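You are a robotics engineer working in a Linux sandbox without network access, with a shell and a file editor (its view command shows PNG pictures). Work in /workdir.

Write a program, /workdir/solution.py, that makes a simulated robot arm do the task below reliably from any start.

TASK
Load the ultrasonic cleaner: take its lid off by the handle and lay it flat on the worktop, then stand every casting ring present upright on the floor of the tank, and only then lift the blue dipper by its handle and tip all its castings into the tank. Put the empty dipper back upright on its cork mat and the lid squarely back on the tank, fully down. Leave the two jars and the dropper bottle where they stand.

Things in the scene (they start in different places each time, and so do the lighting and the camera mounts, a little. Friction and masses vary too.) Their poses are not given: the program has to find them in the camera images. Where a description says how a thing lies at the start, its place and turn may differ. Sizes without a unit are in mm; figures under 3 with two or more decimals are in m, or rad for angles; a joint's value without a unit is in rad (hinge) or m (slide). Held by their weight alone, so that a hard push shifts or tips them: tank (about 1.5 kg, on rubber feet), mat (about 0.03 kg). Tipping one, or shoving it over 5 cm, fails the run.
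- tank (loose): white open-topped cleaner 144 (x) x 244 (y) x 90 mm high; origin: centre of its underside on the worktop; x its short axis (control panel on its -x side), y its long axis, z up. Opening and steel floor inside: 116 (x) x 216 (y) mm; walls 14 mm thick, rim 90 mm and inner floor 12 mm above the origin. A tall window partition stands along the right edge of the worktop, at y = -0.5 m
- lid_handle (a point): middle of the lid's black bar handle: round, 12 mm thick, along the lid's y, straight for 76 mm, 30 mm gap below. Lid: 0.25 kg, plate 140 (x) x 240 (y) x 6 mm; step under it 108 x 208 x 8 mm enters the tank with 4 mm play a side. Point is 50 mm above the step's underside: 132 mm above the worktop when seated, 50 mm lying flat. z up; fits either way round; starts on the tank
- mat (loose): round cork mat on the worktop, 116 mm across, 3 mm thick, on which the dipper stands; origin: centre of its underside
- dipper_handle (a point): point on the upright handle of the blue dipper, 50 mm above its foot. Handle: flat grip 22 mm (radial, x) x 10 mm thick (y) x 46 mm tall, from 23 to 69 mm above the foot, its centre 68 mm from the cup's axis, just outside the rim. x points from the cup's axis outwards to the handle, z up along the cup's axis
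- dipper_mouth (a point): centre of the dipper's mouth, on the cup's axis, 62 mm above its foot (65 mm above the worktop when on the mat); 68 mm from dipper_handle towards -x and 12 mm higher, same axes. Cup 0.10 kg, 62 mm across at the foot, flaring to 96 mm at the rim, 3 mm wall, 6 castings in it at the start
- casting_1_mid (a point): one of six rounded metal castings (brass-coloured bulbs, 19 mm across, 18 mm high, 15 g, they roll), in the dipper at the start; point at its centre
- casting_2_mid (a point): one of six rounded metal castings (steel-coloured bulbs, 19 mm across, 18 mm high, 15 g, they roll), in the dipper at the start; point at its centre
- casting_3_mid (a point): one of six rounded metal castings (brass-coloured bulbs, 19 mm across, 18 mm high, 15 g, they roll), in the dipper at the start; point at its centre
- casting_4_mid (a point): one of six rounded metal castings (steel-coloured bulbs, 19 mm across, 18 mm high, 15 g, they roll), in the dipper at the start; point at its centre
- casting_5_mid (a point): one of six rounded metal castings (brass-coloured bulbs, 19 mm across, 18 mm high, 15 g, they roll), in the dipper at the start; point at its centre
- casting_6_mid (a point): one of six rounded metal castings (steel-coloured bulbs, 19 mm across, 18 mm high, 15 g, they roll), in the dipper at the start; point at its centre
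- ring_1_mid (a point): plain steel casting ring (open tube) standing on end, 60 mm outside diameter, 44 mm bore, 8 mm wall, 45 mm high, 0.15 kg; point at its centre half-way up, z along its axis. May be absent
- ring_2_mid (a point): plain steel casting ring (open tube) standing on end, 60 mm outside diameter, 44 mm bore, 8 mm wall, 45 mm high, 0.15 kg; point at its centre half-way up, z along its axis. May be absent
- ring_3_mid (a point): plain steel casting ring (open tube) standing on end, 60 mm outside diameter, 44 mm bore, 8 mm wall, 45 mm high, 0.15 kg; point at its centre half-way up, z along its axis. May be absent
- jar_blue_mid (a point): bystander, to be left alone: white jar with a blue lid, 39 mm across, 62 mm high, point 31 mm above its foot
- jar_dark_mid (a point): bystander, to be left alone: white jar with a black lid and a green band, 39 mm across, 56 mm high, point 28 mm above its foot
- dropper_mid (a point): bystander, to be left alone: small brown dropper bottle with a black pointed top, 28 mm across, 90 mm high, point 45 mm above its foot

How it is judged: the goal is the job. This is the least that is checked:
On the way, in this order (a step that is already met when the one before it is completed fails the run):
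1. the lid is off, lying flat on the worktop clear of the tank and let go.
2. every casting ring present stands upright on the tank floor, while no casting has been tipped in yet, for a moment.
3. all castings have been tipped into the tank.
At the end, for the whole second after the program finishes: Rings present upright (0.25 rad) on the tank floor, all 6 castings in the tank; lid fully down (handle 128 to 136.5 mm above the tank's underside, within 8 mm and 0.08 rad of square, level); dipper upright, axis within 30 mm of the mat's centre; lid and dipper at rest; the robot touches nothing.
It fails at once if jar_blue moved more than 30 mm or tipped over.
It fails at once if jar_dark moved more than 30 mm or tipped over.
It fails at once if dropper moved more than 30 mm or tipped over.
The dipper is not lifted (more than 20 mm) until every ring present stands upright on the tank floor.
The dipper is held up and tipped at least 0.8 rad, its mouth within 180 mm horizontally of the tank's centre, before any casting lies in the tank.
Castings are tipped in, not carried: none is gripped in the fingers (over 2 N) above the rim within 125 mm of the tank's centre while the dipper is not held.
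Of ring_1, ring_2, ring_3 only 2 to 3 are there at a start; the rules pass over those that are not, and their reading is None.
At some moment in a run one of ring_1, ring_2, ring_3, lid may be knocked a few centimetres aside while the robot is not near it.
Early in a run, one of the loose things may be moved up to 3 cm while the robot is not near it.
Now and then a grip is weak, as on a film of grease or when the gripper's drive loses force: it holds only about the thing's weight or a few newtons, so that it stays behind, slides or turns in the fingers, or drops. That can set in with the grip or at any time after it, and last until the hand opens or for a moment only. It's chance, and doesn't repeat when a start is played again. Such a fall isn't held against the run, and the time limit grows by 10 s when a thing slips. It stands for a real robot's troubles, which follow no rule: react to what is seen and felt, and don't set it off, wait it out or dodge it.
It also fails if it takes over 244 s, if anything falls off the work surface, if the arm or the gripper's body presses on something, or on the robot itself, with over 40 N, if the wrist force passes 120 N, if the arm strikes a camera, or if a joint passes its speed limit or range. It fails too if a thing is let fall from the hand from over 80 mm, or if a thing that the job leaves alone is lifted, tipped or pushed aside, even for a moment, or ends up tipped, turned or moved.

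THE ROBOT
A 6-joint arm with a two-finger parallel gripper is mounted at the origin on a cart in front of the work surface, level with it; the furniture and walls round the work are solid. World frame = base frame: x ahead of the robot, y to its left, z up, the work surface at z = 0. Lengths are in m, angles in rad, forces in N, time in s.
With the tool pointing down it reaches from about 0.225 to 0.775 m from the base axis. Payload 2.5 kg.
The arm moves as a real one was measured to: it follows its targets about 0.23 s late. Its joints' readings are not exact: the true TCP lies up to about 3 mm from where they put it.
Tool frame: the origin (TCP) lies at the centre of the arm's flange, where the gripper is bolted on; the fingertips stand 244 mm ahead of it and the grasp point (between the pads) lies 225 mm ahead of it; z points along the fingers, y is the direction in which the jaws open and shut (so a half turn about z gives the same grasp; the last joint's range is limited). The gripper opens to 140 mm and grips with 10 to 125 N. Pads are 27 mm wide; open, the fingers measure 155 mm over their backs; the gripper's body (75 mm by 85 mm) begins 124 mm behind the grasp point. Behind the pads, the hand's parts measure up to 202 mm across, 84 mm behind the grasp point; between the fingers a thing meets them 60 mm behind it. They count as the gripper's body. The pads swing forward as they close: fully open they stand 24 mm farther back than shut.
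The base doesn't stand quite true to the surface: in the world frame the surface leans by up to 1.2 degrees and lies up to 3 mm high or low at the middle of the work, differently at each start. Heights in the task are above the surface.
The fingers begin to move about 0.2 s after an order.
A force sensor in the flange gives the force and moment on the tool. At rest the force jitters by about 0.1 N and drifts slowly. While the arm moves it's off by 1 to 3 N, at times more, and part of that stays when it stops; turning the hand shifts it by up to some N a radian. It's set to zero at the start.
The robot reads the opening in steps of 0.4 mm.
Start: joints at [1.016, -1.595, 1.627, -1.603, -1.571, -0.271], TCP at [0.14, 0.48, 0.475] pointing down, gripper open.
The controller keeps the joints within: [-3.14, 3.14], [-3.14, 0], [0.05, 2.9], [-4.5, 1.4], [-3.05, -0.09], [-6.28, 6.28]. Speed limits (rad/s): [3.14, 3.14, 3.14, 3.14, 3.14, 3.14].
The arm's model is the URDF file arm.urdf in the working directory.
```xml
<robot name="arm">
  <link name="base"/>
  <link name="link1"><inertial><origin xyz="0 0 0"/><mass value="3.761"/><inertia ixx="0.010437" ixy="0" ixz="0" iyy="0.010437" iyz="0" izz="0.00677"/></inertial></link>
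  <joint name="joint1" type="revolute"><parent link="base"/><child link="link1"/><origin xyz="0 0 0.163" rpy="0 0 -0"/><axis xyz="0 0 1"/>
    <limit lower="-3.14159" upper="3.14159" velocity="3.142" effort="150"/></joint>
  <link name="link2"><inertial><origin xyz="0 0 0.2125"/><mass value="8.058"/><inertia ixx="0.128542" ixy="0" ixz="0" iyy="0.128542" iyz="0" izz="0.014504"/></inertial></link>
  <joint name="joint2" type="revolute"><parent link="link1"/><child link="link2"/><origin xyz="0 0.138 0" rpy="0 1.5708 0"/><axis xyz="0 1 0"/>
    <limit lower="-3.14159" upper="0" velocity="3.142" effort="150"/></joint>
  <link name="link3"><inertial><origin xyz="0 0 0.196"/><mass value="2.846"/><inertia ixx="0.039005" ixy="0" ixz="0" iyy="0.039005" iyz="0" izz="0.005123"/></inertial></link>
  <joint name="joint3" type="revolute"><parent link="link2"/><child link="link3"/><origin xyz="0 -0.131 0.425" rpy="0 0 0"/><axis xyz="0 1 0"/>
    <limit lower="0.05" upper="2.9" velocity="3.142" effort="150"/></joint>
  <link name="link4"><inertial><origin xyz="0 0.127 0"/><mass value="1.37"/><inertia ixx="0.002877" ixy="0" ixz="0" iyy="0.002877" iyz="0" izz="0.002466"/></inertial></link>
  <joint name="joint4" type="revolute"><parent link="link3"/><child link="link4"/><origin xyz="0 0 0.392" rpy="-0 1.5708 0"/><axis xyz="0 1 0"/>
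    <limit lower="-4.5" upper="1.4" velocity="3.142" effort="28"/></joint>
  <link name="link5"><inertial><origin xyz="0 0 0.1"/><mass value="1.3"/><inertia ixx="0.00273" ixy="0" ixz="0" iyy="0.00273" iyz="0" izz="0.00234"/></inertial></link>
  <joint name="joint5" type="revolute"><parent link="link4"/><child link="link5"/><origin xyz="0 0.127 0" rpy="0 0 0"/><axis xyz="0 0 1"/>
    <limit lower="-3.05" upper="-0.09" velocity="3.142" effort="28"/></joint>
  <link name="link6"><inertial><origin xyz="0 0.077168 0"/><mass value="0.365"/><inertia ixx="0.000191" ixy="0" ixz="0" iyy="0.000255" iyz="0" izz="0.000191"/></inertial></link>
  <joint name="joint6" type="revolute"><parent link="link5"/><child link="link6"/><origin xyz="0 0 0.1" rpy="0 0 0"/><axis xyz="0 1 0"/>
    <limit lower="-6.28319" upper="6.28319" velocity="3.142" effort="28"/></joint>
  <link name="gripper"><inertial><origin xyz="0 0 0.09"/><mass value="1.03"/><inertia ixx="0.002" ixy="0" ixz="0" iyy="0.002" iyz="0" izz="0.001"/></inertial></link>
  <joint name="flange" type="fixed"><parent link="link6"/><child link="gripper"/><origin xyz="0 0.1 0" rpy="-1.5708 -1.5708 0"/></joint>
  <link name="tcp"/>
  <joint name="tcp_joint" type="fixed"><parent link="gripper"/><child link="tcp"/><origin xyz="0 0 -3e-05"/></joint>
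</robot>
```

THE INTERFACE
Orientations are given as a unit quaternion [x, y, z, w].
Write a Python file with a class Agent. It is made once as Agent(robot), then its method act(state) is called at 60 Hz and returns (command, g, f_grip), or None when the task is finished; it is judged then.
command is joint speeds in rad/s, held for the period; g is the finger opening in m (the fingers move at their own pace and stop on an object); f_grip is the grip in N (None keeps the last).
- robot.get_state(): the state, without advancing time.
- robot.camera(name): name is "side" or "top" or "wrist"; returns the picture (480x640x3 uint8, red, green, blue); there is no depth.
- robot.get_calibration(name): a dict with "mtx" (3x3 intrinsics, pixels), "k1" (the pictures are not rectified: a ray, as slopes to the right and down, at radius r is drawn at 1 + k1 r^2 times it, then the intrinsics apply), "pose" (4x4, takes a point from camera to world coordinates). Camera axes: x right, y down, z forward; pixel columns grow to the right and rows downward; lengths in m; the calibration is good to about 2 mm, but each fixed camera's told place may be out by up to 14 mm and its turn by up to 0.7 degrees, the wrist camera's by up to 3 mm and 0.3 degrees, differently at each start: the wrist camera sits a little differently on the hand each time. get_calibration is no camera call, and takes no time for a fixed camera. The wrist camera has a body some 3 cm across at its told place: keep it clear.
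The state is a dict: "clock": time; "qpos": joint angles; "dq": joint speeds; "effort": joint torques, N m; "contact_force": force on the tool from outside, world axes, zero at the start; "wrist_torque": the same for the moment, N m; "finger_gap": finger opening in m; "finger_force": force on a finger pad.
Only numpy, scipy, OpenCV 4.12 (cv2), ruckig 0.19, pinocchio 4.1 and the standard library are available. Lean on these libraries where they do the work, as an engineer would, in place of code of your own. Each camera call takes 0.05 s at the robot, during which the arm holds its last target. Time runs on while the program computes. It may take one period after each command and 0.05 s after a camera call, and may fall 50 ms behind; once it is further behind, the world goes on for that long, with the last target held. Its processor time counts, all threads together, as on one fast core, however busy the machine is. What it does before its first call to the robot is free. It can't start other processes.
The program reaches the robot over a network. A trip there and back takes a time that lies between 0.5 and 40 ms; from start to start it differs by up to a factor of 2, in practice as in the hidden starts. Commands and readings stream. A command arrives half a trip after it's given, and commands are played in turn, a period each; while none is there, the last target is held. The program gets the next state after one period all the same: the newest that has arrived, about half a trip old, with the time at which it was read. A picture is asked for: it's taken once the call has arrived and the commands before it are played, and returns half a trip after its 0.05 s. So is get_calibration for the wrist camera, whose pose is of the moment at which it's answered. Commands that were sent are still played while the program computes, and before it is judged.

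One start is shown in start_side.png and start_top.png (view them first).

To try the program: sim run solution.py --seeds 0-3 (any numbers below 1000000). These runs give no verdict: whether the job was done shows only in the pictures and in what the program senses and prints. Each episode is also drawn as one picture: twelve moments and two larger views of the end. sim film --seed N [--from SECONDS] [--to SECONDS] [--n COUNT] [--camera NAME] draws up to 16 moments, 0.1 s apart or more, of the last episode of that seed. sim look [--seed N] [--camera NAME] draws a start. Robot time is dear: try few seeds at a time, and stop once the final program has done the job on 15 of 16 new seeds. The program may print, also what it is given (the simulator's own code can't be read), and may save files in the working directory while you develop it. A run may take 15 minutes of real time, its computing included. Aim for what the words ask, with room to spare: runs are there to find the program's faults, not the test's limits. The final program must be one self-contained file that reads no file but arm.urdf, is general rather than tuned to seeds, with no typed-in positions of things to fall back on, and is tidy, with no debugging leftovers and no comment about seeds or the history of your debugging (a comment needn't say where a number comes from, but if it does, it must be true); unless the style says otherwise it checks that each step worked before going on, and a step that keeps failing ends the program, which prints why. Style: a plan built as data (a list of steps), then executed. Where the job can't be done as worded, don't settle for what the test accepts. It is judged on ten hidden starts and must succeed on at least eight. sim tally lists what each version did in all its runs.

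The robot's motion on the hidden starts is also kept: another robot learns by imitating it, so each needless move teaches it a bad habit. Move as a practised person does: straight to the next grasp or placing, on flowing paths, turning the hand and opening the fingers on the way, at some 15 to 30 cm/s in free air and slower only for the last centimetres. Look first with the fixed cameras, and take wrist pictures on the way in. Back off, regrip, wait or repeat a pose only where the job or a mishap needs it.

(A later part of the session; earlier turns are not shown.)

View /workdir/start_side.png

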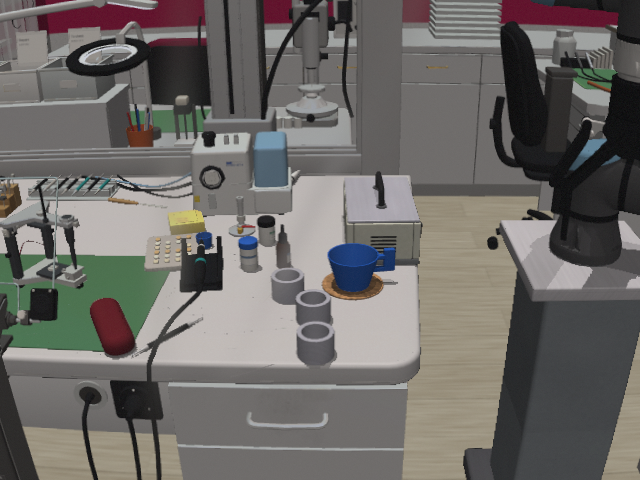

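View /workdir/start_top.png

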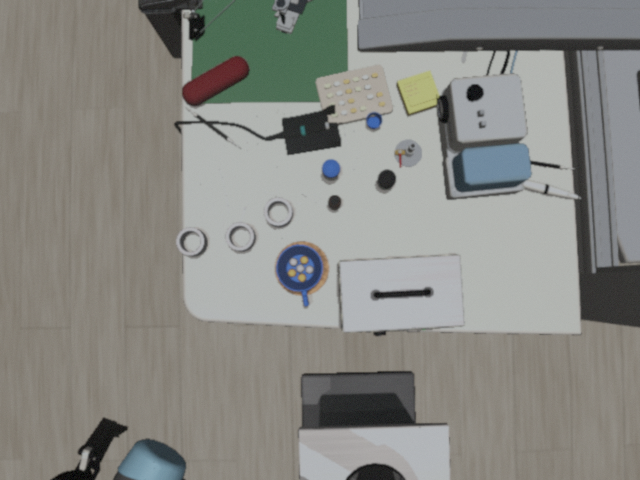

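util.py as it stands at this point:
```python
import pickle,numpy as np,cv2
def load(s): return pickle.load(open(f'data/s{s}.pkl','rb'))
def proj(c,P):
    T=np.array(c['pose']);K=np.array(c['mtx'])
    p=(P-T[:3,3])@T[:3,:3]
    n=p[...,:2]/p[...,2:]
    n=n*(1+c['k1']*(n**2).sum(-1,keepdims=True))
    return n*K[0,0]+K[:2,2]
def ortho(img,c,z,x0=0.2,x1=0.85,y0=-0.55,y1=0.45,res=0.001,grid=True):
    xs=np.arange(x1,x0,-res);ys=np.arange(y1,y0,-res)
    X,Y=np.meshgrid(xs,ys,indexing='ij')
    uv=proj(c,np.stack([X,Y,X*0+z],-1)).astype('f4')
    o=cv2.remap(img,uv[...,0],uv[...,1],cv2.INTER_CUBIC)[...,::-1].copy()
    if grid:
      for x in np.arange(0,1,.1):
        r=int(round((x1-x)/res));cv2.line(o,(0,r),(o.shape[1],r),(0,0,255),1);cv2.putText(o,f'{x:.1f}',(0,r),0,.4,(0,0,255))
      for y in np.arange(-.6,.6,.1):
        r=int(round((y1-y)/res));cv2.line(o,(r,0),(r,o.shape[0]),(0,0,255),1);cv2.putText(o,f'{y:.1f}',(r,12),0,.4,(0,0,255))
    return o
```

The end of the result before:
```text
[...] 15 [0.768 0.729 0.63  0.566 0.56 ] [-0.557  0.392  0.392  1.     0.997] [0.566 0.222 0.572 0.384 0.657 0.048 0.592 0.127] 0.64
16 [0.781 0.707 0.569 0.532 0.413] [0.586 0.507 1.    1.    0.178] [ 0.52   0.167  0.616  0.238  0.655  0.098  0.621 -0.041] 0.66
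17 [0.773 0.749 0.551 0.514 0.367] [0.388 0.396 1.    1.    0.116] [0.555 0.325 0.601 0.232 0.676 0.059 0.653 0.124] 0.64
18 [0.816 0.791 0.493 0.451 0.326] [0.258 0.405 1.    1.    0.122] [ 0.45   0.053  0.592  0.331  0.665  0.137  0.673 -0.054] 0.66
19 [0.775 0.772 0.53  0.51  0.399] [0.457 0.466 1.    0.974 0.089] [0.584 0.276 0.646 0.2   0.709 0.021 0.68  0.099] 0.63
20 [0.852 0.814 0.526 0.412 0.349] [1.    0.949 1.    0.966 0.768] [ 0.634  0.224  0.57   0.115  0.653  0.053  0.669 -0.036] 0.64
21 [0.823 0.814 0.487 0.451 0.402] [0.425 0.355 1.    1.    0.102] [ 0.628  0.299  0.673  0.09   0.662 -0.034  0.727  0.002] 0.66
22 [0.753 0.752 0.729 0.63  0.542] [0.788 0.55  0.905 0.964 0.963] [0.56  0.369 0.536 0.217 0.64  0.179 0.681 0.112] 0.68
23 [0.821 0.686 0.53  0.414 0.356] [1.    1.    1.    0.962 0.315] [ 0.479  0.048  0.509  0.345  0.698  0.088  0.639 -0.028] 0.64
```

```bash
cd /workdir; cat > probe2.py <<'E'
import numpy as np, pickle, pinocchio as pin, ruckig, hashlib, cv2
DT=1/60
class Kin:
    def __init__(s):
        s.m=pin.buildModelFromUrdf('arm.urdf');s.d=s.m.createData();s.f=s.m.getFrameId('tcp')
    def fk(s,q):
        pin.framesForwardKinematics(s.m,s.d,q);return s.d.oMf[s.f].homogeneous
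    def ik(s,T,q):
        G=pin.SE3(T)
        for _ in range(20):
            pin.framesForwardKinematics(s.m,s.d,q);e=pin.log6(s.d.oMf[s.f].actInv(G)).vector
            if abs(e).max()<1e-5:break
            J=pin.computeFrameJacobian(s.m,s.d,q,s.f);q=q+np.linalg.solve(J.T@J+1e-6*np.eye(6),J.T@e)
        return q
def pose(p):
    h=np.array([np.cos(p[3]),np.sin(p[3]),0]);up=np.array([0,0,1.])
    x=np.cos(p[4])*h+np.sin(p[4])*up;z=np.sin(p[4])*h-np.cos(p[4])*up
    T=np.eye(4);T[:3,:3]=np.c_[x,np.cross(z,x),z];T[:3,3]=p[:3]-.225*z;return T
class Agent:
    def __init__(s,r):
        s.r=r;s.k=Kin();s.st=r.get_state();s.q=np.array(s.st['qpos']);s.g=.14;s.log=[];s.pics=[]
        T=s.k.fk(s.q);s.p=np.r_[T[:3,3]+.225*T[:3,2],np.arctan2(T[1,0],T[0,0]),0]
        s.h=hashlib.md5(r.get_calibration('top')['pose'].tobytes()).hexdigest()[:6]
        s.gen=s.run()
    def pic(s,n):
        t0=s.st['clock'];im=s.r.camera('wrist');st=s.r.get_state();s.pics.append((n,t0,im,st))
    def go(s,p,pic=None,v=.28):
        o=ruckig.Ruckig(5,DT);i=ruckig.InputParameter(5);u=ruckig.OutputParameter(5)
        i.current_position=list(s.p);i.target_position=list(p);i.max_velocity=[v,v,v,1.2,.8];i.max_acceleration=[.8,.8,.8,3,2];i.max_jerk=[6,6,6,20,20];i.synchronization=ruckig.Synchronization.Phase
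        n=0
        while True:
            res=o.update(i,u);u.pass_to_input(i);s.p=np.array(u.new_position);yield
            n+=1
            if pic and n in pic:s.pic('mov')
            if res!=ruckig.Result.Working:break
    def wait(s,n):
        for _ in range(n):yield
    def run(s):
        s.pic('start');s.g=.05
        lid,ring,dip,a={'a6af4f':((.534,.084),(.677,.069),(.475,.29),0.1),'e2c22e':((.466,-.054),(.57,.115),(.46,.26),.7),'640a8f':((.458,-.11),(.479,.17),(.44,.29),0)}[s.h]
        yield from s.go([*lid,.2,np.pi/2,0],pic=(50,80));s.pic('arr');yield from s.wait(30);s.pic('lid');s.g=.085
        yield from s.go([*ring,.15,1.57,0],pic=(25,));yield from s.wait(30);s.pic('ring');s.g=.05
        yield from s.go([dip[0]-.07*np.cos(a),dip[1]-.07*np.sin(a),.15,a,.4]);yield from s.wait(30);s.pic('dip');s.g=0.01
        yield from s.wait(50);s.pic('shut')
        pickle.dump((s.log,s.pics),open(f'data/p2_{s.h}.pkl','wb'))
    def act(s,st):
        s.st=st
        try: next(s.gen)
        except StopIteration: return None
        q=s.k.ik(pose(s.p),s.q);v=(q-s.q)/DT;s.q=q;s.log.append((st,q,s.g))
        return v,s.g,40
E
sim run probe2.py --seeds 1-1;sim run probe2.py --seeds 20-20; sim run probe2.py --seeds 8-8; python -c "import matplotlib"
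python -c "
import pickle,numpy as np,cv2
o=[]
for h in ('a6af4f','e2c22e','640a8f'):
  L,P=pickle.load(open(f'data/p2_{h}.pkl','rb'));print([(p[0],round(p[1],3),round(p[3]['clock'],3)) for p in P])
  o.append(np.hstack([P[i][2][...,::-1] for i in (4,6,7)]))
cv2.imwrite('m.png',np.vstack(o))
cv2.imwrite('m2.png',np.vstack([np.hstack([P[i][2][...,::-1] for i in k]) for k in ((1,2),(5,8))]))
"
```

View /workdir/m.png

View /workdir/m2.png

```text
seed 1: ran (8.78 s)
  peaks (forces smoothed over 0.04 s; joint_speed as a share of its limit): {'wrist_N': 1.39, 'joint_speed': 0.57}
seed 1 drawn, picture: /workdir/pics/film_25_1.png
1 run
seed 20: ran (8.88 s)
  peaks (forces smoothed over 0.04 s; joint_speed as a share of its limit): {'wrist_N': 1.16, 'joint_speed': 0.39}
seed 20 drawn, picture: /workdir/pics/film_26_20.png
1 run
seed 8: ran (10.11 s, 0.06 s of it while the program computed)
  peaks (forces smoothed over 0.04 s; joint_speed as a share of its limit): {'wrist_N': 1.12, 'joint_speed': 0.54}
seed 8 drawn, picture: /workdir/pics/film_27_8.png
1 run
[('start', 0.0, 0.05), ('mov', 0.883, 0.933), ('mov', 1.433, 1.492), ('arr', 2.058, 2.108), ('lid', 2.608, 2.658), ('mov', 3.075, 3.125), ('ring', 4.208, 4.258), ('dip', 6.542, 6.6), ('shut', 7.433, 7.483)]
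[('start', 0.0, 0.05), ('mov', 0.883, 0.933), ('mov', 1.433, 1.492), ('arr', 2.558, 2.608), ('lid', 3.108, 3.158), ('mov', 3.575, 3.625), ('ring', 4.808, 4.867), ('dip', 6.65, 6.7), ('shut', 7.533, 7.583)]
[('start', 0.0, 0.05), ('mov', 0.883, 0.933), ('mov', 1.433, 1.492), ('arr', 2.758, 2.808), ('lid', 3.308, 3.358), ('mov', 3.775, 3.825), ('ring', 5.392, 5.45), ('dip', 7.817, 7.867), ('shut', 8.7, 8.75)]
Traceback (most recent call last):
  File "<string>", line 1, in <module>
    import matplotlib
ModuleNotFoundError: No module named 'matplotlib'
```

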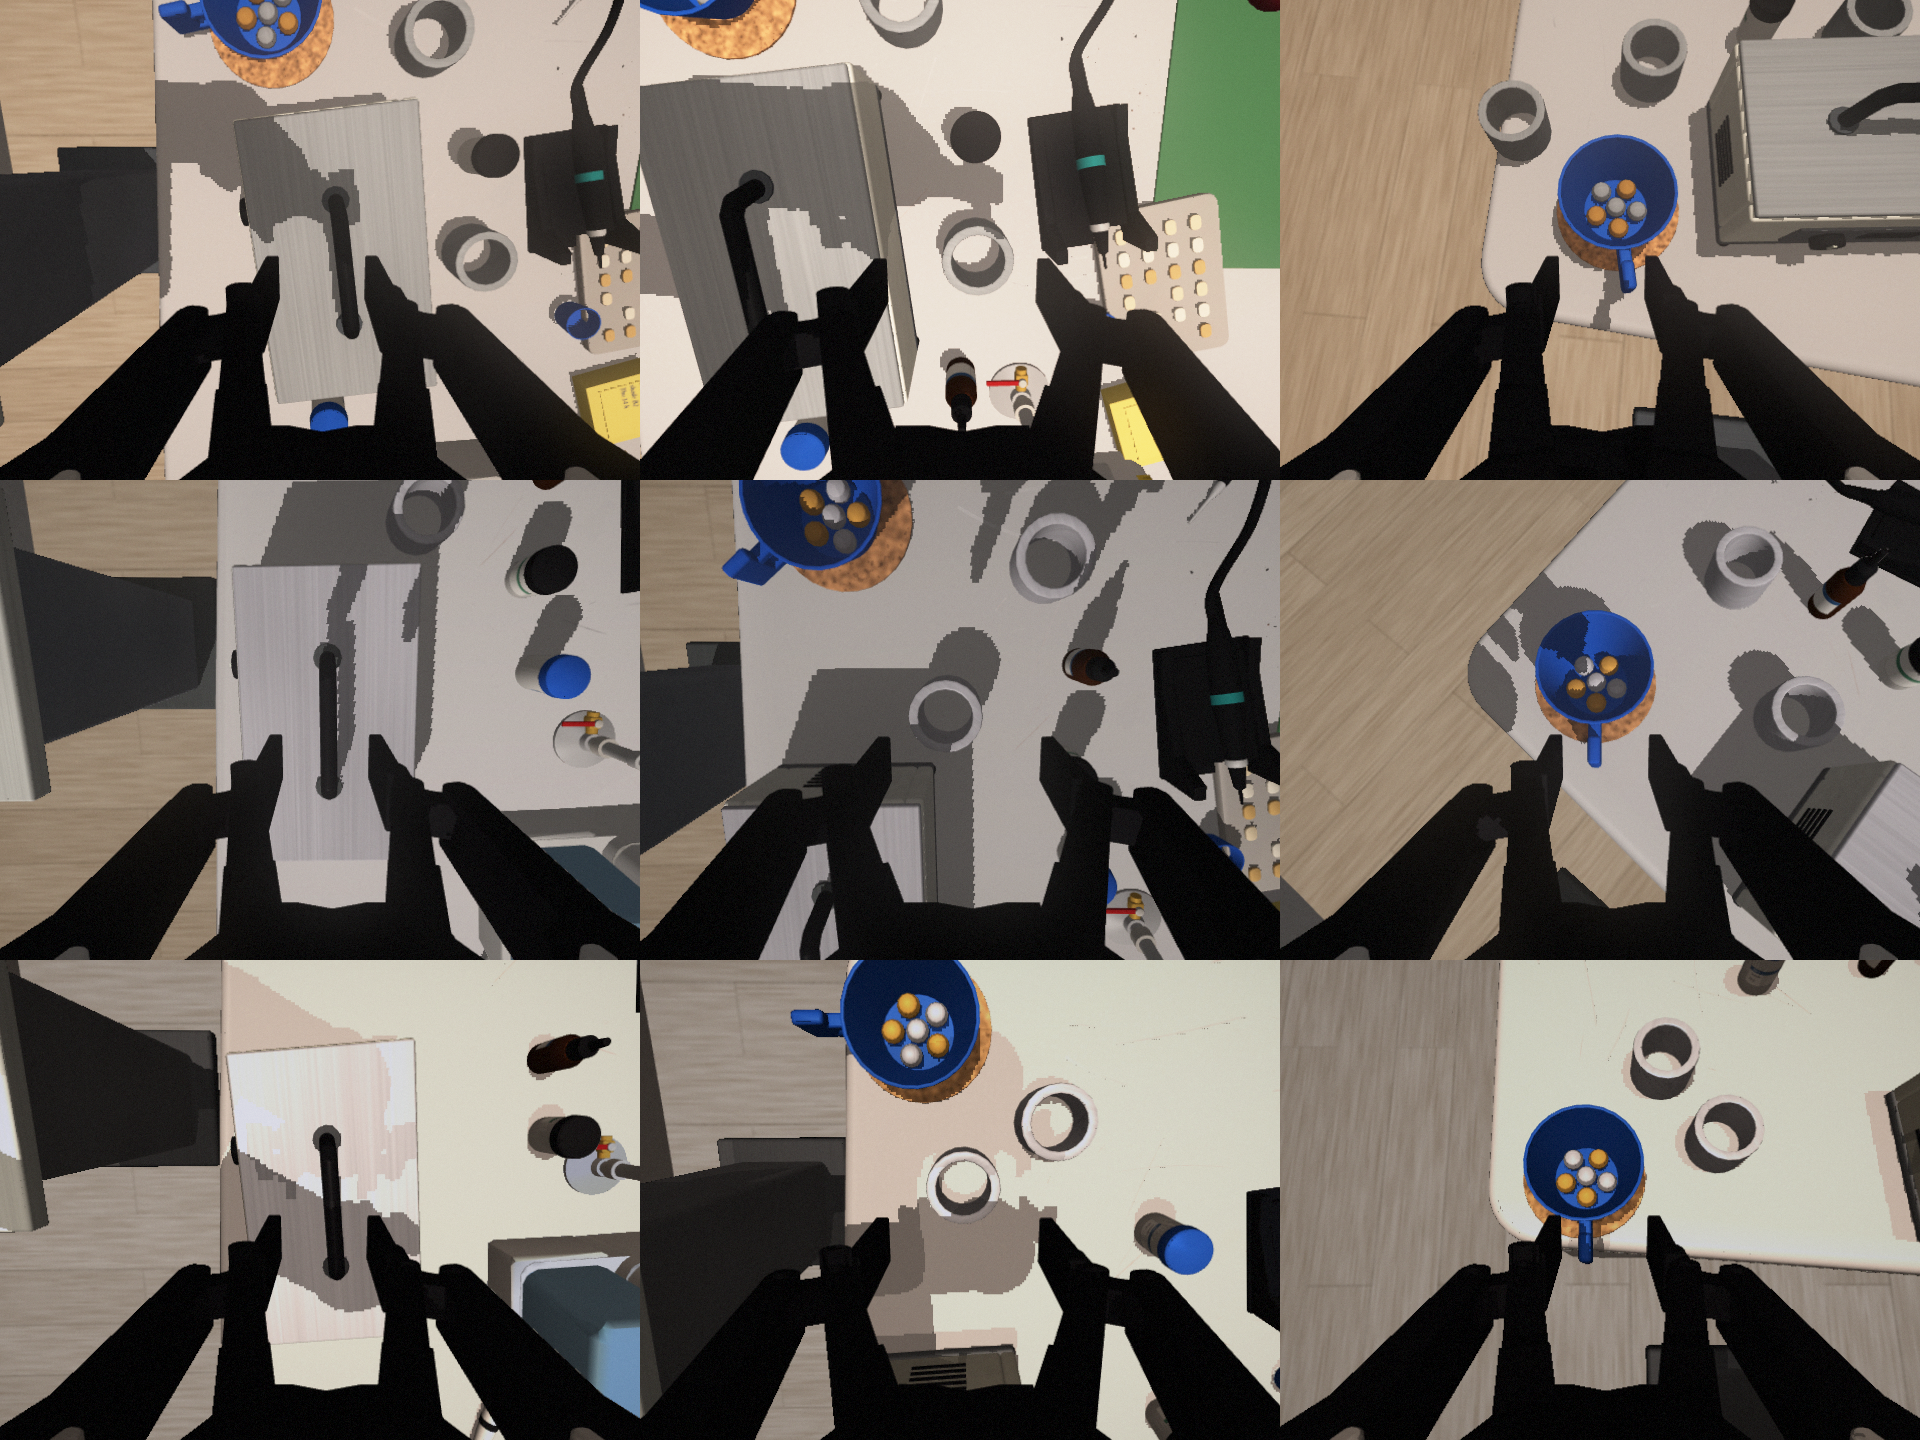

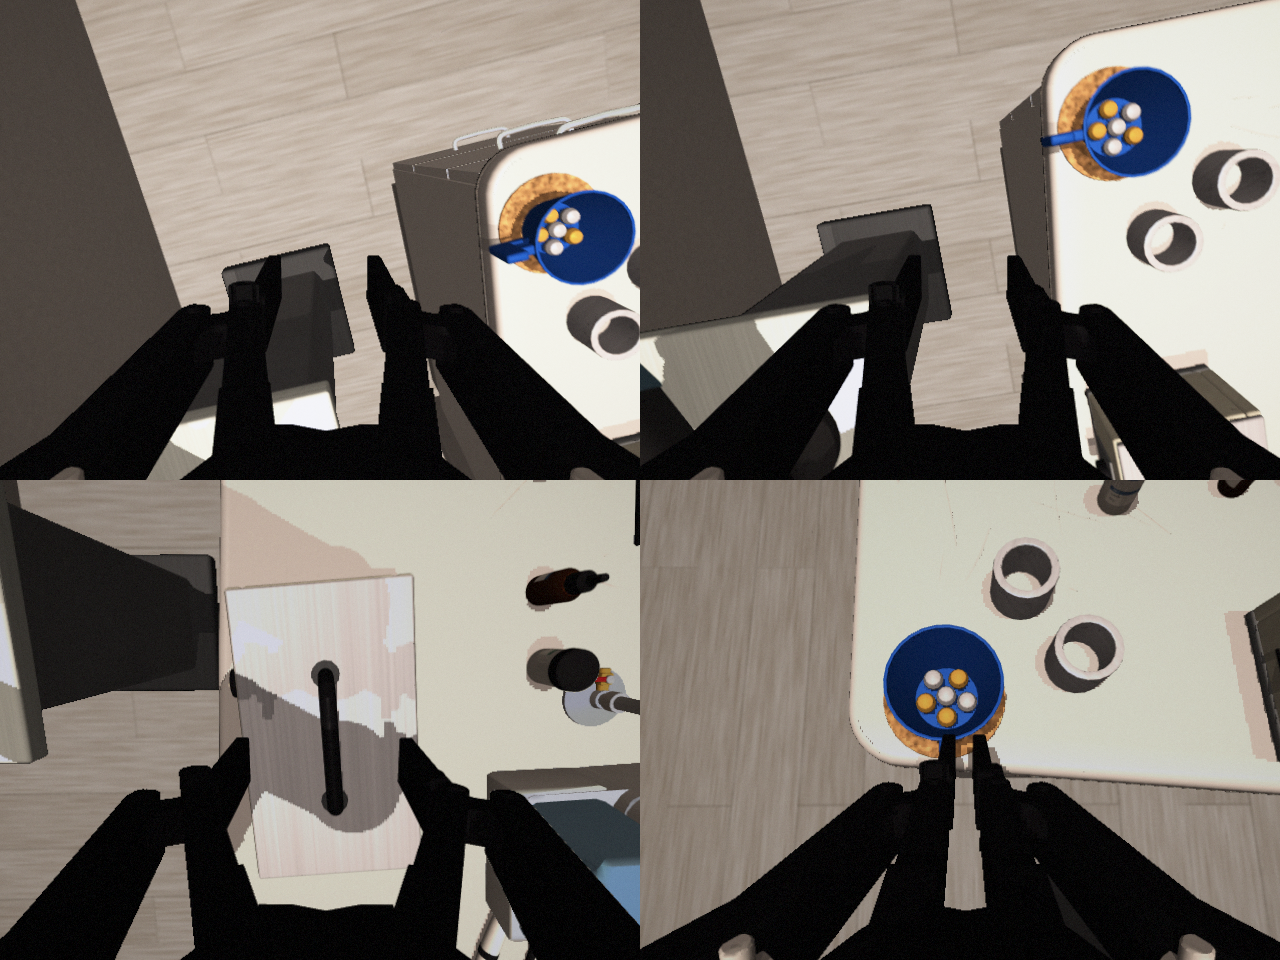

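```bash
cd /workdir; cat > t3.py <<'E'
import pickle,numpy as np,cv2
from probe2 import *
from util import *
np.set_printoptions(precision=4,suppress=True,linewidth=200)
k=Kin()
L,P=pickle.load(open('data/p2_640a8f.pkl','rb'))
gp=lambda q:(k.fk(np.array(q))@[0,0,.225,1])[:3]
for i in list(range(0,60,3))+list(range(140,200,3))+list(range(len(L)-52,len(L),4)):
    st,q,g=L[i];print(round(st['clock'],3),gp(q),gp(st['qpos']),g,round(st['finger_gap'],4),st['finger_force'],st['contact_force'].round(1))
# fingertip corners
def corners(im):
    g=im.astype('f4').mean(-1);o=[]
    for u0,sg in ((193,1),(461,-1)):
        sub=cv2.GaussianBlur(g,(0,0),.6)
        cols=[]
        for v in range(280,305):
            r=sub[v,u0-12:u0+12];d=sg*np.gradient(r);dk=r.min();j=np.argmax(d*(r<dk+.8*(r.max()-dk)));w=np.clip(d[j-1:j+2],0,None);cols.append(u0-12+j+(w[2]-w[0])/w.sum())
        u=np.median(cols);rows=[]
        for uu in range(4,9):
            r=sub[258:280,int(round(u-sg*uu-sg*2))];d=-np.gradient(r);j=d.argmax();w=np.clip(d[j-1:j+2],0,None);rows.append(258+j+(w[2]-w[0])/w.sum())
        o+=[u,np.median(rows)]
    return o
C=np.array([corners(load(s)['wrist'][0]) for s in range(24)]);print(C.round(1),C.mean(0),C.std(0))
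d=load(0);c=dict(d['wrist'][1]);c['pose']=np.linalg.inv(k.fk(np.array(d['state']['qpos'])))@c['pose']
print(proj(c,np.array([[.0135,-.07,.22],[0,-.07,.22],[-.0135,-.07,.22],[.0135,.07,.22],[0,.07,.22]])))
E
python t3.py
```

```text
0.0 [0.14   0.48   0.2501] [0.14   0.48   0.2501] 0.05 0.14 0.0 [0. 0. 0.]
0.1 [0.1402 0.4797 0.2501] [0.14   0.48   0.2501] 0.05 0.14 0.0 [-0.1 -0.3 -0.1]
0.15 [0.1408 0.4784 0.25  ] [0.14   0.48   0.2501] 0.05 0.14 0.0 [-0.1 -0.1 -0.1]
0.2 [0.1425 0.4754 0.2497] [0.14   0.4799 0.2501] 0.05 0.14 0.0 [ 0.2 -0.   0.1]
0.25 [0.1452 0.4704 0.2493] [0.1402 0.4796 0.2501] 0.05 0.14 0.0 [ 0.1  0.4 -0.2]
0.3 [0.1489 0.4634 0.2487] [0.1407 0.4788 0.25  ] 0.05 0.1301 0.0 [-0.3  1.3 -0.3]
0.35 [0.1538 0.4544 0.2479] [0.1416 0.477  0.2497] 0.05 0.1177 0.0 [-0.2  0.6 -0.4]
0.4 [0.1597 0.4434 0.247 ] [0.1432 0.4741 0.2495] 0.05 0.1053 0.0 [ 0.1  1.9 -0.6]
0.45 [0.1666 0.4307 0.2459] [0.1457 0.4696 0.2492] 0.05 0.0926 0.0 [-1.3  3.  -0. ]
0.5 [0.1739 0.417  0.2448] [0.1491 0.4637 0.2487] 0.05 0.0802 0.0 [-0.4  1.1 -0.3]
0.55 [0.1815 0.403  0.2436] [0.1535 0.4559 0.2482] 0.05 0.0678 0.0 [-0.8  2.4 -0.9]
0.6 [0.189  0.389  0.2424] [0.1588 0.4465 0.2475] 0.05 0.0551 0.0 [-0.8  1.7 -1.2]
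0.65 [0.1966 0.375  0.2412] [0.1648 0.4359 0.2467] 0.05 0.0503 0.0 [0.4 1.  0.7]
0.7 [0.2041 0.361  0.24  ] [0.1714 0.4241 0.2458] 0.05 0.0499 0.0 [0.2 1.  0.5]
0.75 [0.2117 0.347  0.2388] [0.1785 0.4117 0.2448] 0.05 0.0499 0.0 [ 0.4  0.6 -0.4]
0.8 [0.2192 0.333  0.2376] [0.1857 0.3988 0.2439] 0.05 0.0499 0.0 [ 0.7  1.3 -0.5]
0.85 [0.2268 0.319  0.2364] [0.1931 0.3854 0.2428] 0.05 0.0499 0.0 [ 1.2  1.1 -1.5]
0.95 [0.2343 0.305  0.2353] [0.2079 0.3583 0.2404] 0.05 0.0499 0.0 [ 1.2  1.  -0.1]
1.0 [0.2419 0.291  0.2341] [0.2145 0.3459 0.2394] 0.05 0.0499 0.0 [ 0.3 -1.5 -0.9]
1.05 [0.2494 0.277  0.2329] [0.2203 0.3348 0.2384] 0.05 0.0499 0.0 [1.4 0.3 0.7]
2.492 [ 0.4512 -0.0973  0.2011] [ 0.4228 -0.0404  0.2064] 0.05 0.0499 0.0 [ 2.5 -1.2 -0.4]
2.542 [ 0.4544 -0.1033  0.2006] [ 0.4296 -0.0532  0.2053] 0.05 0.0499 0.0 [ 2.1 -0.6 -0.6]
2.592 [ 0.4565 -0.1072  0.2002] [ 0.4357 -0.0651  0.2043] 0.05 0.0499 0.0 [ 2.  -1.1 -0.5]
2.642 [ 0.4576 -0.1093  0.2001] [ 0.441  -0.0756  0.2033] 0.05 0.0499 0.0 [ 1.8 -1.6 -1.9]
2.692 [ 0.458  -0.1099  0.2   ] [ 0.4455 -0.0845  0.2025] 0.05 0.0499 0.0 [ 2.8 -1.3 -0.3]
2.742 [ 0.458 -0.11   0.2  ] [ 0.4491 -0.0917  0.2018] 0.05 0.0499 0.0 [-0.  -1.4 -1.6]
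2.842 [ 0.458 -0.11   0.2  ] [ 0.4538 -0.1013  0.2007] 0.05 0.0499 0.0 [ 2.1 -1.8 -0.5]
2.892 [ 0.458 -0.11   0.2  ] [ 0.4552 -0.1042  0.2005] 0.05 0.0499 0.0 [ 1.9 -0.5 -0.3]
2.942 [ 0.458 -0.11   0.2  ] [ 0.4561 -0.1061  0.2003] 0.05 0.0499 0.0 [ 1.9 -1.  -0.4]
2.992 [ 0.458 -0.11   0.2  ] [ 0.4567 -0.1074  0.2002] 0.05 0.0499 0.0 [ 1.5 -0.6 -0.1]
3.042 [ 0.458 -0.11   0.2  ] [ 0.4571 -0.1083  0.2001] 0.05 0.0499 0.0 [ 1.3 -0.7  0. ]
3.092 [ 0.458 -0.11   0.2  ] [ 0.4574 -0.1089  0.2001] 0.05 0.0499 0.0 [ 1.6 -0.7  0.1]
3.142 [ 0.458 -0.11   0.2  ] [ 0.4576 -0.1093  0.2   ] 0.05 0.0499 0.0 [1.4 0.1 0.3]
3.192 [ 0.458 -0.11   0.2  ] [ 0.4577 -0.1095  0.2   ] 0.05 0.0499 0.0 [1.2 0.3 0.1]
3.242 [ 0.458 -0.11   0.2  ] [ 0.4578 -0.1097  0.2   ] 0.05 0.0499 0.0 [1.8 0.2 0.1]
3.292 [ 0.458 -0.11   0.2  ] [ 0.4579 -0.1098  0.2   ] 0.05 0.0499 0.0 [ 1.5 -0.   0.2]
3.392 [ 0.458  -0.1099  0.2   ] [ 0.4579 -0.11    0.2   ] 0.085 0.0499 0.0 [ 1.7 -0.2  0.2]
3.442 [ 0.4581 -0.109   0.1998] [ 0.458 -0.11   0.2  ] 0.085 0.0499 0.0 [ 1.7 -0.   0.1]
3.492 [ 0.4583 -0.1066  0.1994] [ 0.458 -0.11   0.2  ] 0.085 0.0499 0.0 [ 1.5 -0.1  0.1]
3.542 [ 0.4586 -0.1023  0.1986] [ 0.458  -0.1097  0.2   ] 0.085 0.0499 0.0 [ 1.5 -0.3 -0.3]
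7.783 [0.37 0.29 0.15] [0.3701 0.2899 0.15  ] 0.05 0.0499 0.0 [-2.3  7.1 -2.2]
7.9 [0.37 0.29 0.15] [0.37 0.29 0.15] 0.01 0.0499 0.0 [-2.3  6.7 -2.4]
7.967 [0.37 0.29 0.15] [0.37   0.2899 0.15  ] 0.01 0.0499 0.0 [-2.3  6.6 -2. ]
8.033 [0.37 0.29 0.15] [0.37 0.29 0.15] 0.01 0.0499 0.0 [-2.4  6.8 -2. ]
8.1 [0.37 0.29 0.15] [0.37 0.29 0.15] 0.01 0.0439 0.0 [-2.4  6.7 -1.9]
8.167 [0.37 0.29 0.15] [0.37 0.29 0.15] 0.01 0.0275 0.0 [-2.4  6.8 -1.8]
8.233 [0.37 0.29 0.15] [0.37 0.29 0.15] 0.01 0.0116 0.0 [-2.2  6.8 -1.7]
8.3 [0.37 0.29 0.15] [0.37 0.29 0.15] 0.01 0.01 0.0 [-2.   6.8 -2.3]
8.367 [0.37 0.29 0.15] [0.37 0.29 0.15] 0.01 0.01 0.0 [-2.4  6.6 -2.2]
8.433 [0.37 0.29 0.15] [0.37   0.29   0.1499] 0.01 0.01 0.0 [-2.3  6.7 -1.9]
8.5 [0.37 0.29 0.15] [0.37 0.29 0.15] 0.01 0.01 0.0 [-2.4  6.7 -2.1]
8.567 [0.37 0.29 0.15] [0.37 0.29 0.15] 0.01 0.01 0.0 [-2.5  6.4 -2.1]
8.633 [0.37 0.29 0.15] [0.37 0.29 0.15] 0.01 0.01 0.0 [-2.3  6.8 -1.8]
Traceback (most recent call last):
  File "/workdir/t3.py", line 23, in <module>
    C=np.array([corners(load(s)['wrist'][0]) for s in range(24)]);print(C.round(1),C.mean(0),C.std(0))
                ~~~~~~~^^^^^^^^^^^^^^^^^^^^^
  File "/workdir/t3.py", line 20, in corners
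    r=sub[258:280,int(round(u-sg*uu-sg*2))];d=-np.gradient(r);j=d.argmax();w=np.clip(d[j-1:j+2],0,None);rows.append(258+j+(w[2]-w[0])/w.sum())
                                                                                                                           ~^^^
IndexError: index 2 is out of bounds for axis 0 with size 0
```

```bash
cd /workdir; cat > t3.py <<'E'
import pickle,numpy as np,cv2
from probe2 import *
from util import *
np.set_printoptions(precision=4,suppress=True,linewidth=200)
k=Kin()
def corners(im):
    g=im.astype('f4').mean(-1);o=[]
    for u0,sg in ((193,1),(461,-1)):
        sub=np.log(cv2.GaussianBlur(g,(0,0),.5)+3)
        def cross(r):
            r=np.exp(r);j=np.argmax(np.diff(np.log(r)));lo=r[max(j-3,0)];hi=r[min(j+3,len(r)-1)];m=(lo+hi)/2
            j=max(j-3,0)+np.argmax(r[max(j-3,0):]>m)-1;return j+(m-r[j])/(r[j+1]-r[j])
        u=np.median([u0+sg*(cross(sub[v,u0-12*sg:u0+13*sg:sg])-12) for v in range(284,297)])
        v=np.median([280-cross(sub[280:255:-1,int(round(u-sg*j))]) for j in range(5,10)])
        o+=[u,v]
    return o
C=np.array([corners(load(s)['wrist'][0]) for s in range(24)]);print(C.round(1),C.mean(0),C.std(0))
d=load(0);c=dict(d['wrist'][1]);c['pose']=np.linalg.inv(k.fk(np.array(d['state']['qpos'])))@c['pose']
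print(proj(c,np.array([[.0135,-.07,.22],[0,-.07,.22],[-.0135,-.07,.22],[.0135,.07,.22],[0,.07,.22]])))
L,P=pickle.load(open('data/p2_640a8f.pkl','rb'))
o=[]
for i in (0,4,6,8):
    im=cv2.resize(np.clip(P[i][2][230:,:,::-1]*2.5,0,255).astype('u1'),None,fx=1.5,fy=1.5);g=P[i][3]['finger_gap']/2
    tip=.144+np.sqrt(.1**2-(g-.005)**2)
    for sg in (1,-1):
      for x in (.0135,-.0135):
        for y in (g,g+.0075):
          for z in (tip,tip-.045,tip-.065):
            u=proj(c,np.array([x,sg*y,z]));cv2.circle(im,(int(u[0]*1.5),int((u[1]-230)*1.5)),2,(0,0,255),-1)
    o.append(im)
cv2.imwrite('m.png',np.vstack([np.hstack(o[:2]),np.hstack(o[2:])]))
E
python t3.py
```

View /workdir/m.png

```text
[[194.2 267.8 459.2 267. ]
 [189.2 266.9 454.  265.8]
 [195.1 266.9 458.2 268. ]
 [192.3 263.9 458.2 263.9]
 [195.4 262.  456.1 260.9]
 [195.8 258.8 458.2 258.9]
 [193.9 266.  460.3 265. ]
 [192.1 264.9 456.7 263.9]
 [191.2 264.9 456.2 266. ]
 [196.3 263.9 460.2 263.8]
 [190.6 265.9 452.2 265.8]
 [196.2 266.9 459.2 268. ]
 [191.1 262.9 458.2 262.9]
 [196.3 263.8 461.6 263.8]
 [194.2 265.9 459.  265.8]
 [187.1 264.9 453.1 264.8]
 [192.2 267.8 458.  267.8]
 [191.2 260.8 458.2 261.9]
 [193.1 267.9 459.6 268. ]
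 [202.8 269.2 454.2 264.9]
 [193.1 264.8 458.2 263.9]
 [194.1 262.  458.5 261.8]
 [195.2 264.8 457.7 263.8]
 [193.1 266.9 460.2 267. ]] [193.5812 265.022  457.7202 264.7216] [2.9903 2.4298 2.3208 2.3258]
[[192.8485 261.6666]
 [194.5779 286.1428]
 [196.241  309.9821]
 [459.6082 261.6503]
 [457.754  286.1304]]
```

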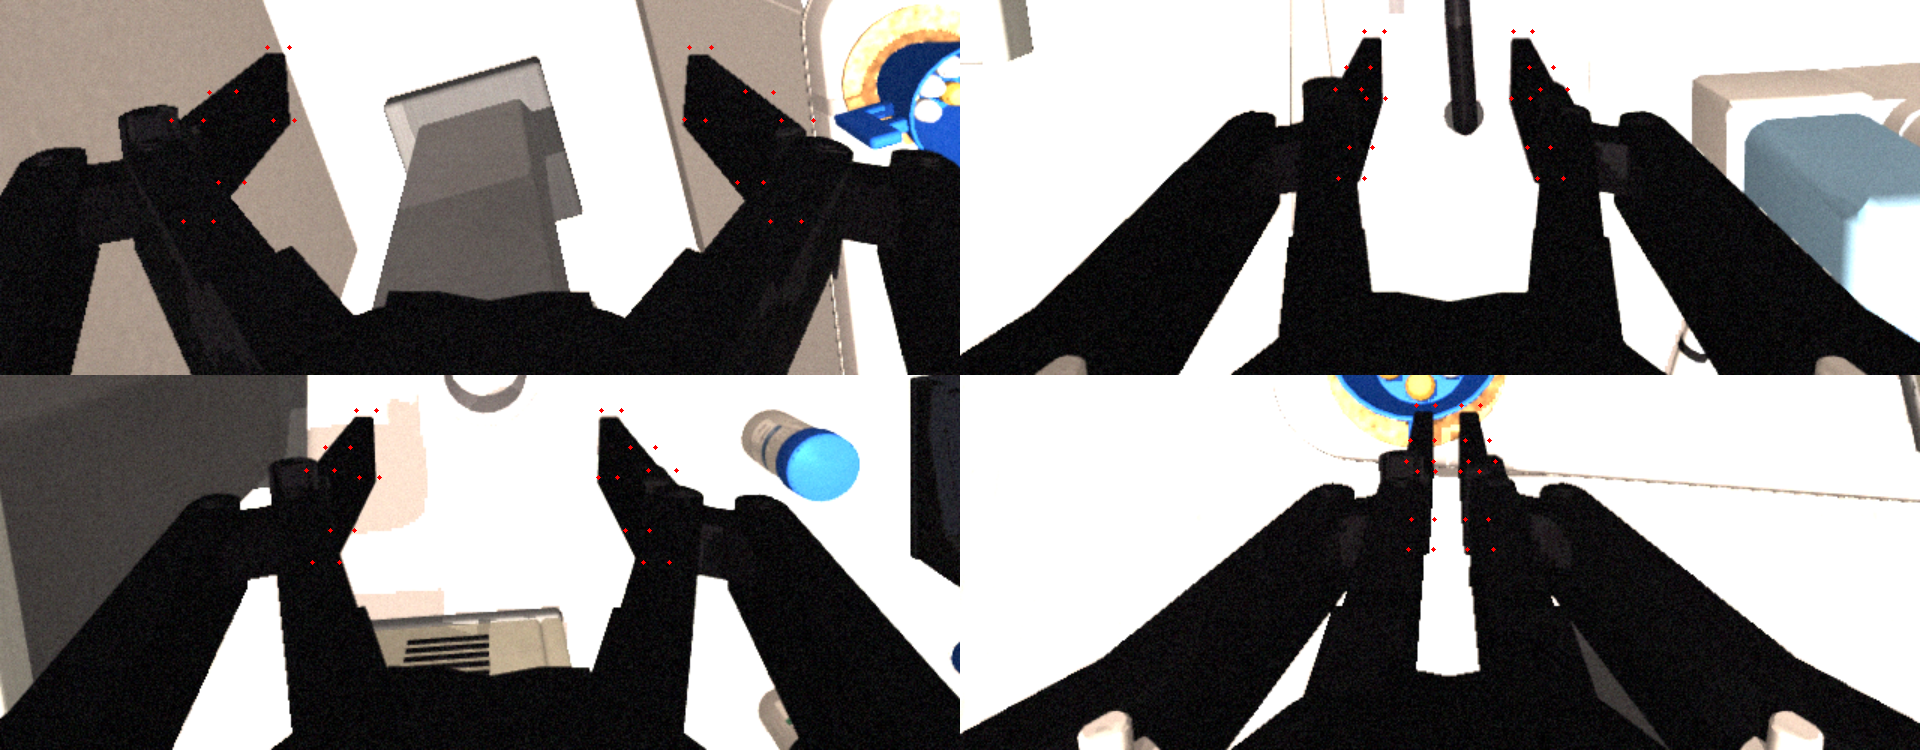

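```bash
cd /workdir; cat > t4.py <<'E'
from probe2 import *
from util import *
o=np.median([ortho(*load(s)['top'],0,x0=.25,x1=.9,res=.0007,grid=False) for s in range(24)],0).astype('u1')
for x in np.arange(.25,.9,.05):
    r=int(round((.9-x)/.0007));cv2.line(o,(0,r),(o.shape[1],r),(0,0,255),1);cv2.putText(o,f'{x:.2f}',(0,r),0,.4,(0,0,255))
for y in np.arange(-.55,.45,.05):
    r=int(round((.45-y)/.0007));cv2.line(o,(r,0),(r,o.shape[0]),(0,0,255),1);cv2.putText(o,f'{y:.2f}',(r,12),0,.4,(0,0,255))
cv2.imwrite('m.png',o)
k=Kin();d=load(0);M=np.linalg.inv(k.fk(np.array(d['state']['qpos'])))@d['wrist'][1]['pose']
L,P=pickle.load(open('data/p2_640a8f.pkl','rb'))
c=dict(d['wrist'][1]);c['pose']=k.fk(np.array(P[5][3]['qpos']))@M
a=ortho(P[5][2],c,.096,.36,.56,-.26,.04,.0004,False)
L,P=pickle.load(open('data/p2_a6af4f.pkl','rb'))
b=cv2.resize(P[7][2][0:260,380:640,::-1],(500,500),interpolation=cv2.INTER_CUBIC)
img,c=load(3)['side'];img=img[...,::-1].copy()
for z in (0,.05,.1,.15,.2):
  for p in ((.64,-.17),(.75,-.17),(.62,-.42)):
    u=proj(c,np.array([*p,z]));cv2.circle(img,(int(u[0]),int(u[1])),1,(0,0,255),-1)
cv2.imwrite('m2.png',np.hstack([a[:500],b,cv2.resize(img[90:290,170:370],(500,500))]))
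E
python t4.py
```

View /workdir/m.png

View /workdir/m2.png

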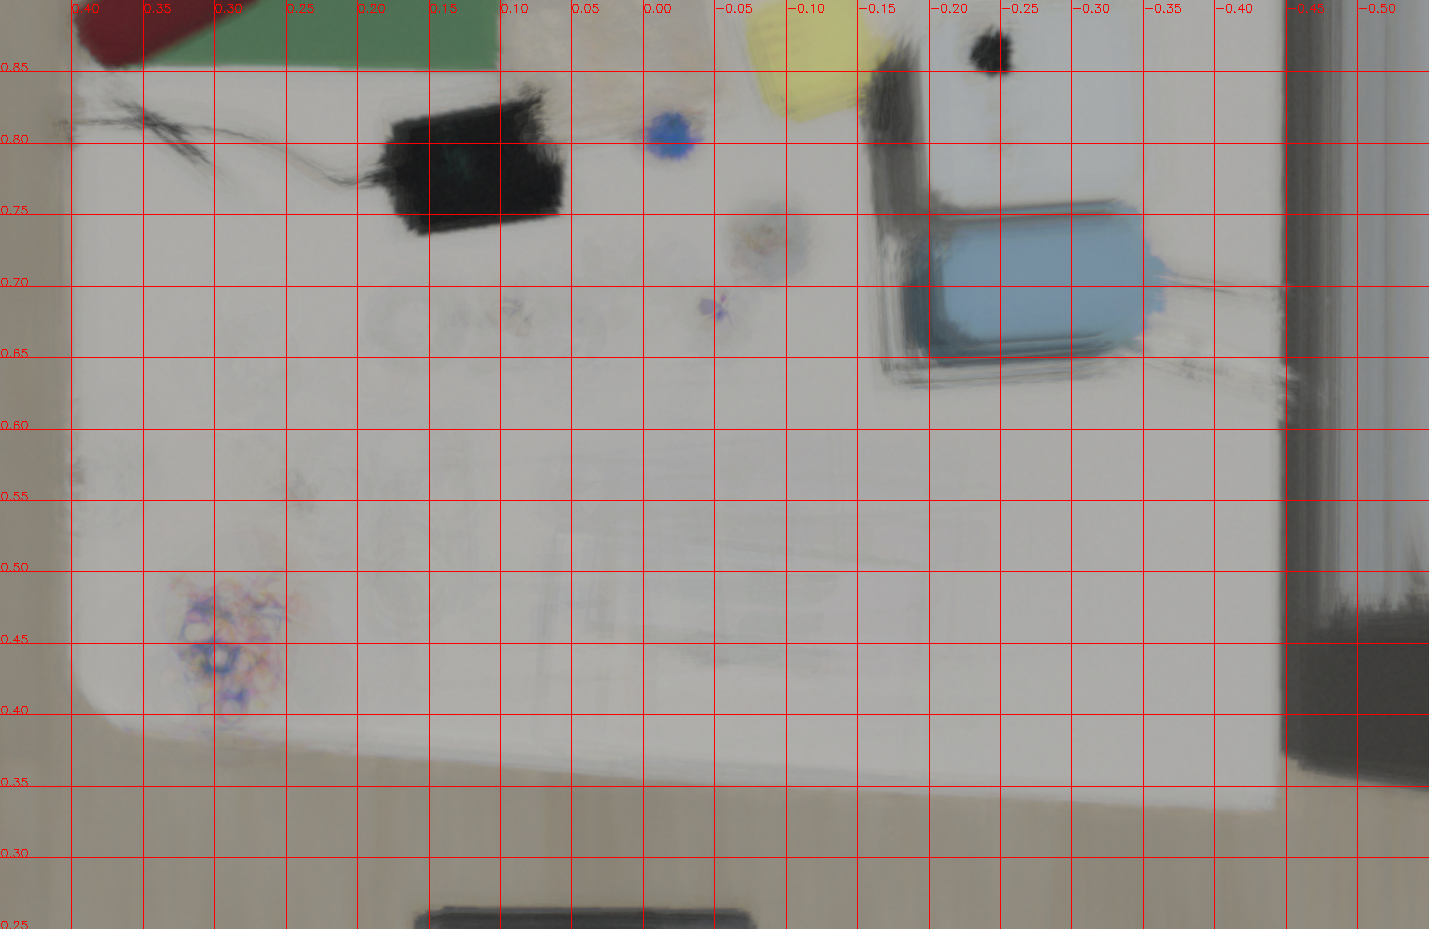

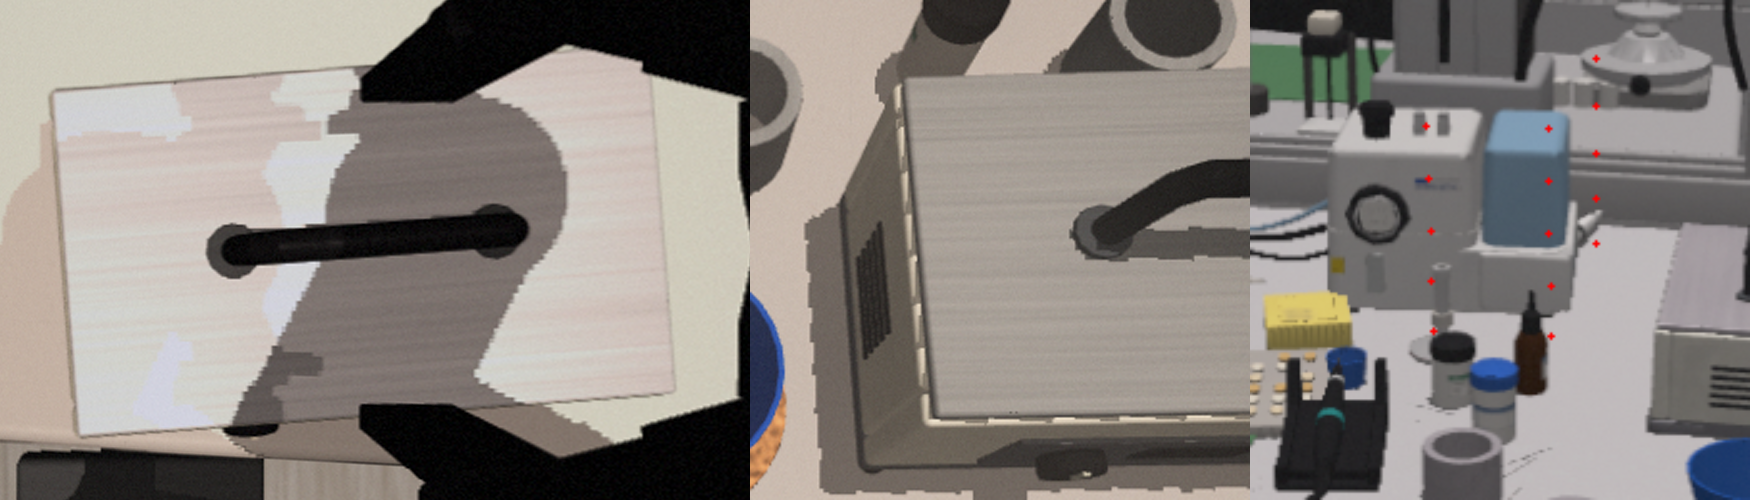

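```bash
cd /workdir; cat > t5.py <<'E'
from probe2 import *
import itertools
np.set_printoptions(precision=3,suppress=True,linewidth=200)
k=Kin();q0=np.array([1.016,-1.595,1.627,-1.603,-1.571,-.271])
def hand(c,psi,tilt,phi):
    h=np.array([np.cos(psi),np.sin(psi),0]);up=np.array([0,0,1.])
    ax=np.sin(tilt)*h+np.cos(tilt)*up;fw=np.cos(tilt)*h-np.sin(tilt)*up
    return pose(np.r_[c-.07*fw+.008*ax,psi,phi-tilt])
def seg(a,b,n=8): return a+np.linspace(0,1,n)[:,None]*(b-a)
def dist(A,B): return np.linalg.norm(A[:,None]-B,axis=2).min()
def metrics(q,T):
    F=k.fk(q);J=[k.d.oMi[i].homogeneous.copy() for i in range(1,7)]
    o=[j[:3,3] for j in J]
    upper=seg(o[1],(J[1]@[0,0,.425,1])[:3]);fore=seg(o[2],o[3],14);base=seg(np.zeros(3),o[0]+[0,0,.04])
    wr=np.r_[seg(o[3],o[4],3),seg(o[4],o[5],3),seg(o[5],F[:3,3],3)]
    gr=seg(F[:3,3],(F@[0,0,.1,1])[:3],4);cam=(F@[.07,0,.02,1])[None,:3]
    return [abs(F-T).max(),q[2],-q[2],-q[4],min(dist(wr,upper),dist(wr,base))*-1,-dist(gr,fore),-dist(cam,fore)]
for phi in np.radians([15,20,25,30]):
 for pp in np.radians([55,65,75]):
  W=[];S=[]
  for d,a,t in itertools.product([(.41,.11),(.39,.3),(.55,.3),(.42,.2)],[-1.1,0,1.1],[(.4,-.18),(.4,0),(.57,-.18),(.57,.09)]):
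    if np.hypot(d[0]-t[0],d[1]-t[1])<.2: continue
    c=np.array([t[0]-.04*np.cos(pp),t[1]-.035-.04*np.sin(pp),.16])
    K=[np.r_[d,.045,a,0],np.r_[d,.16,a,0],np.r_[c,pp,.6],np.r_[c,pp,1.96]]
    q=q0;w=[]
    T=hand(K[1][:3],a,0,phi)
    for p in seg(np.r_[.14,.48,.25,1.287,0],np.r_[d,.16,a,0],5): q=k.ik(pose(p),q)
    for A,B in zip(K,K[1:]):
      for p in seg(A,B,10):
        T=hand(p[:3],p[3],p[4],phi);qn=k.ik(T,q);w.append(metrics(qn,T)+[abs(qn-q).max()/.151 if A is K[2] else 0]);q=qn
    W.append(np.max(w,0))
  print(np.degrees([phi,pp]),np.max(W,0))
E
python t5.py
```

```text
[15. 55.] [ 0.013  2.573  0.151  2.698 -0.202 -0.036 -0.132  2.439]
[15. 65.] [ 0.     2.573 -0.43   2.835 -0.202 -0.087 -0.133  3.138]
[15. 75.] [ 0.     2.573 -0.725  2.984 -0.202 -0.094 -0.133  5.513]
[20. 55.] [ 0.016  2.648 -0.316  2.688 -0.172 -0.09  -0.124  2.188]
[20. 65.] [ 0.     2.648 -0.495  2.821 -0.172 -0.102 -0.124  3.055]
[20. 75.] [ 0.     2.648 -0.78   2.961 -0.172 -0.103 -0.124  5.626]
[25. 55.] [ 0.001  2.724 -0.014  2.681 -0.141 -0.079 -0.115  2.8  ]
[25. 65.] [ 0.     2.724 -0.564  2.816 -0.141 -0.109 -0.115  2.896]
[25. 75.] [ 0.     2.724 -0.838  2.96  -0.141 -0.103 -0.115  4.6  ]
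[30. 55.] [ 0.     2.801 -0.253  2.669 -0.11  -0.109 -0.106  2.004]
[30. 65.] [ 0.     2.801 -0.633  2.797 -0.11  -0.11  -0.106  2.559]
[30. 75.] [ 0.     2.801 -0.897  2.925 -0.11  -0.104 -0.106  3.177]
```

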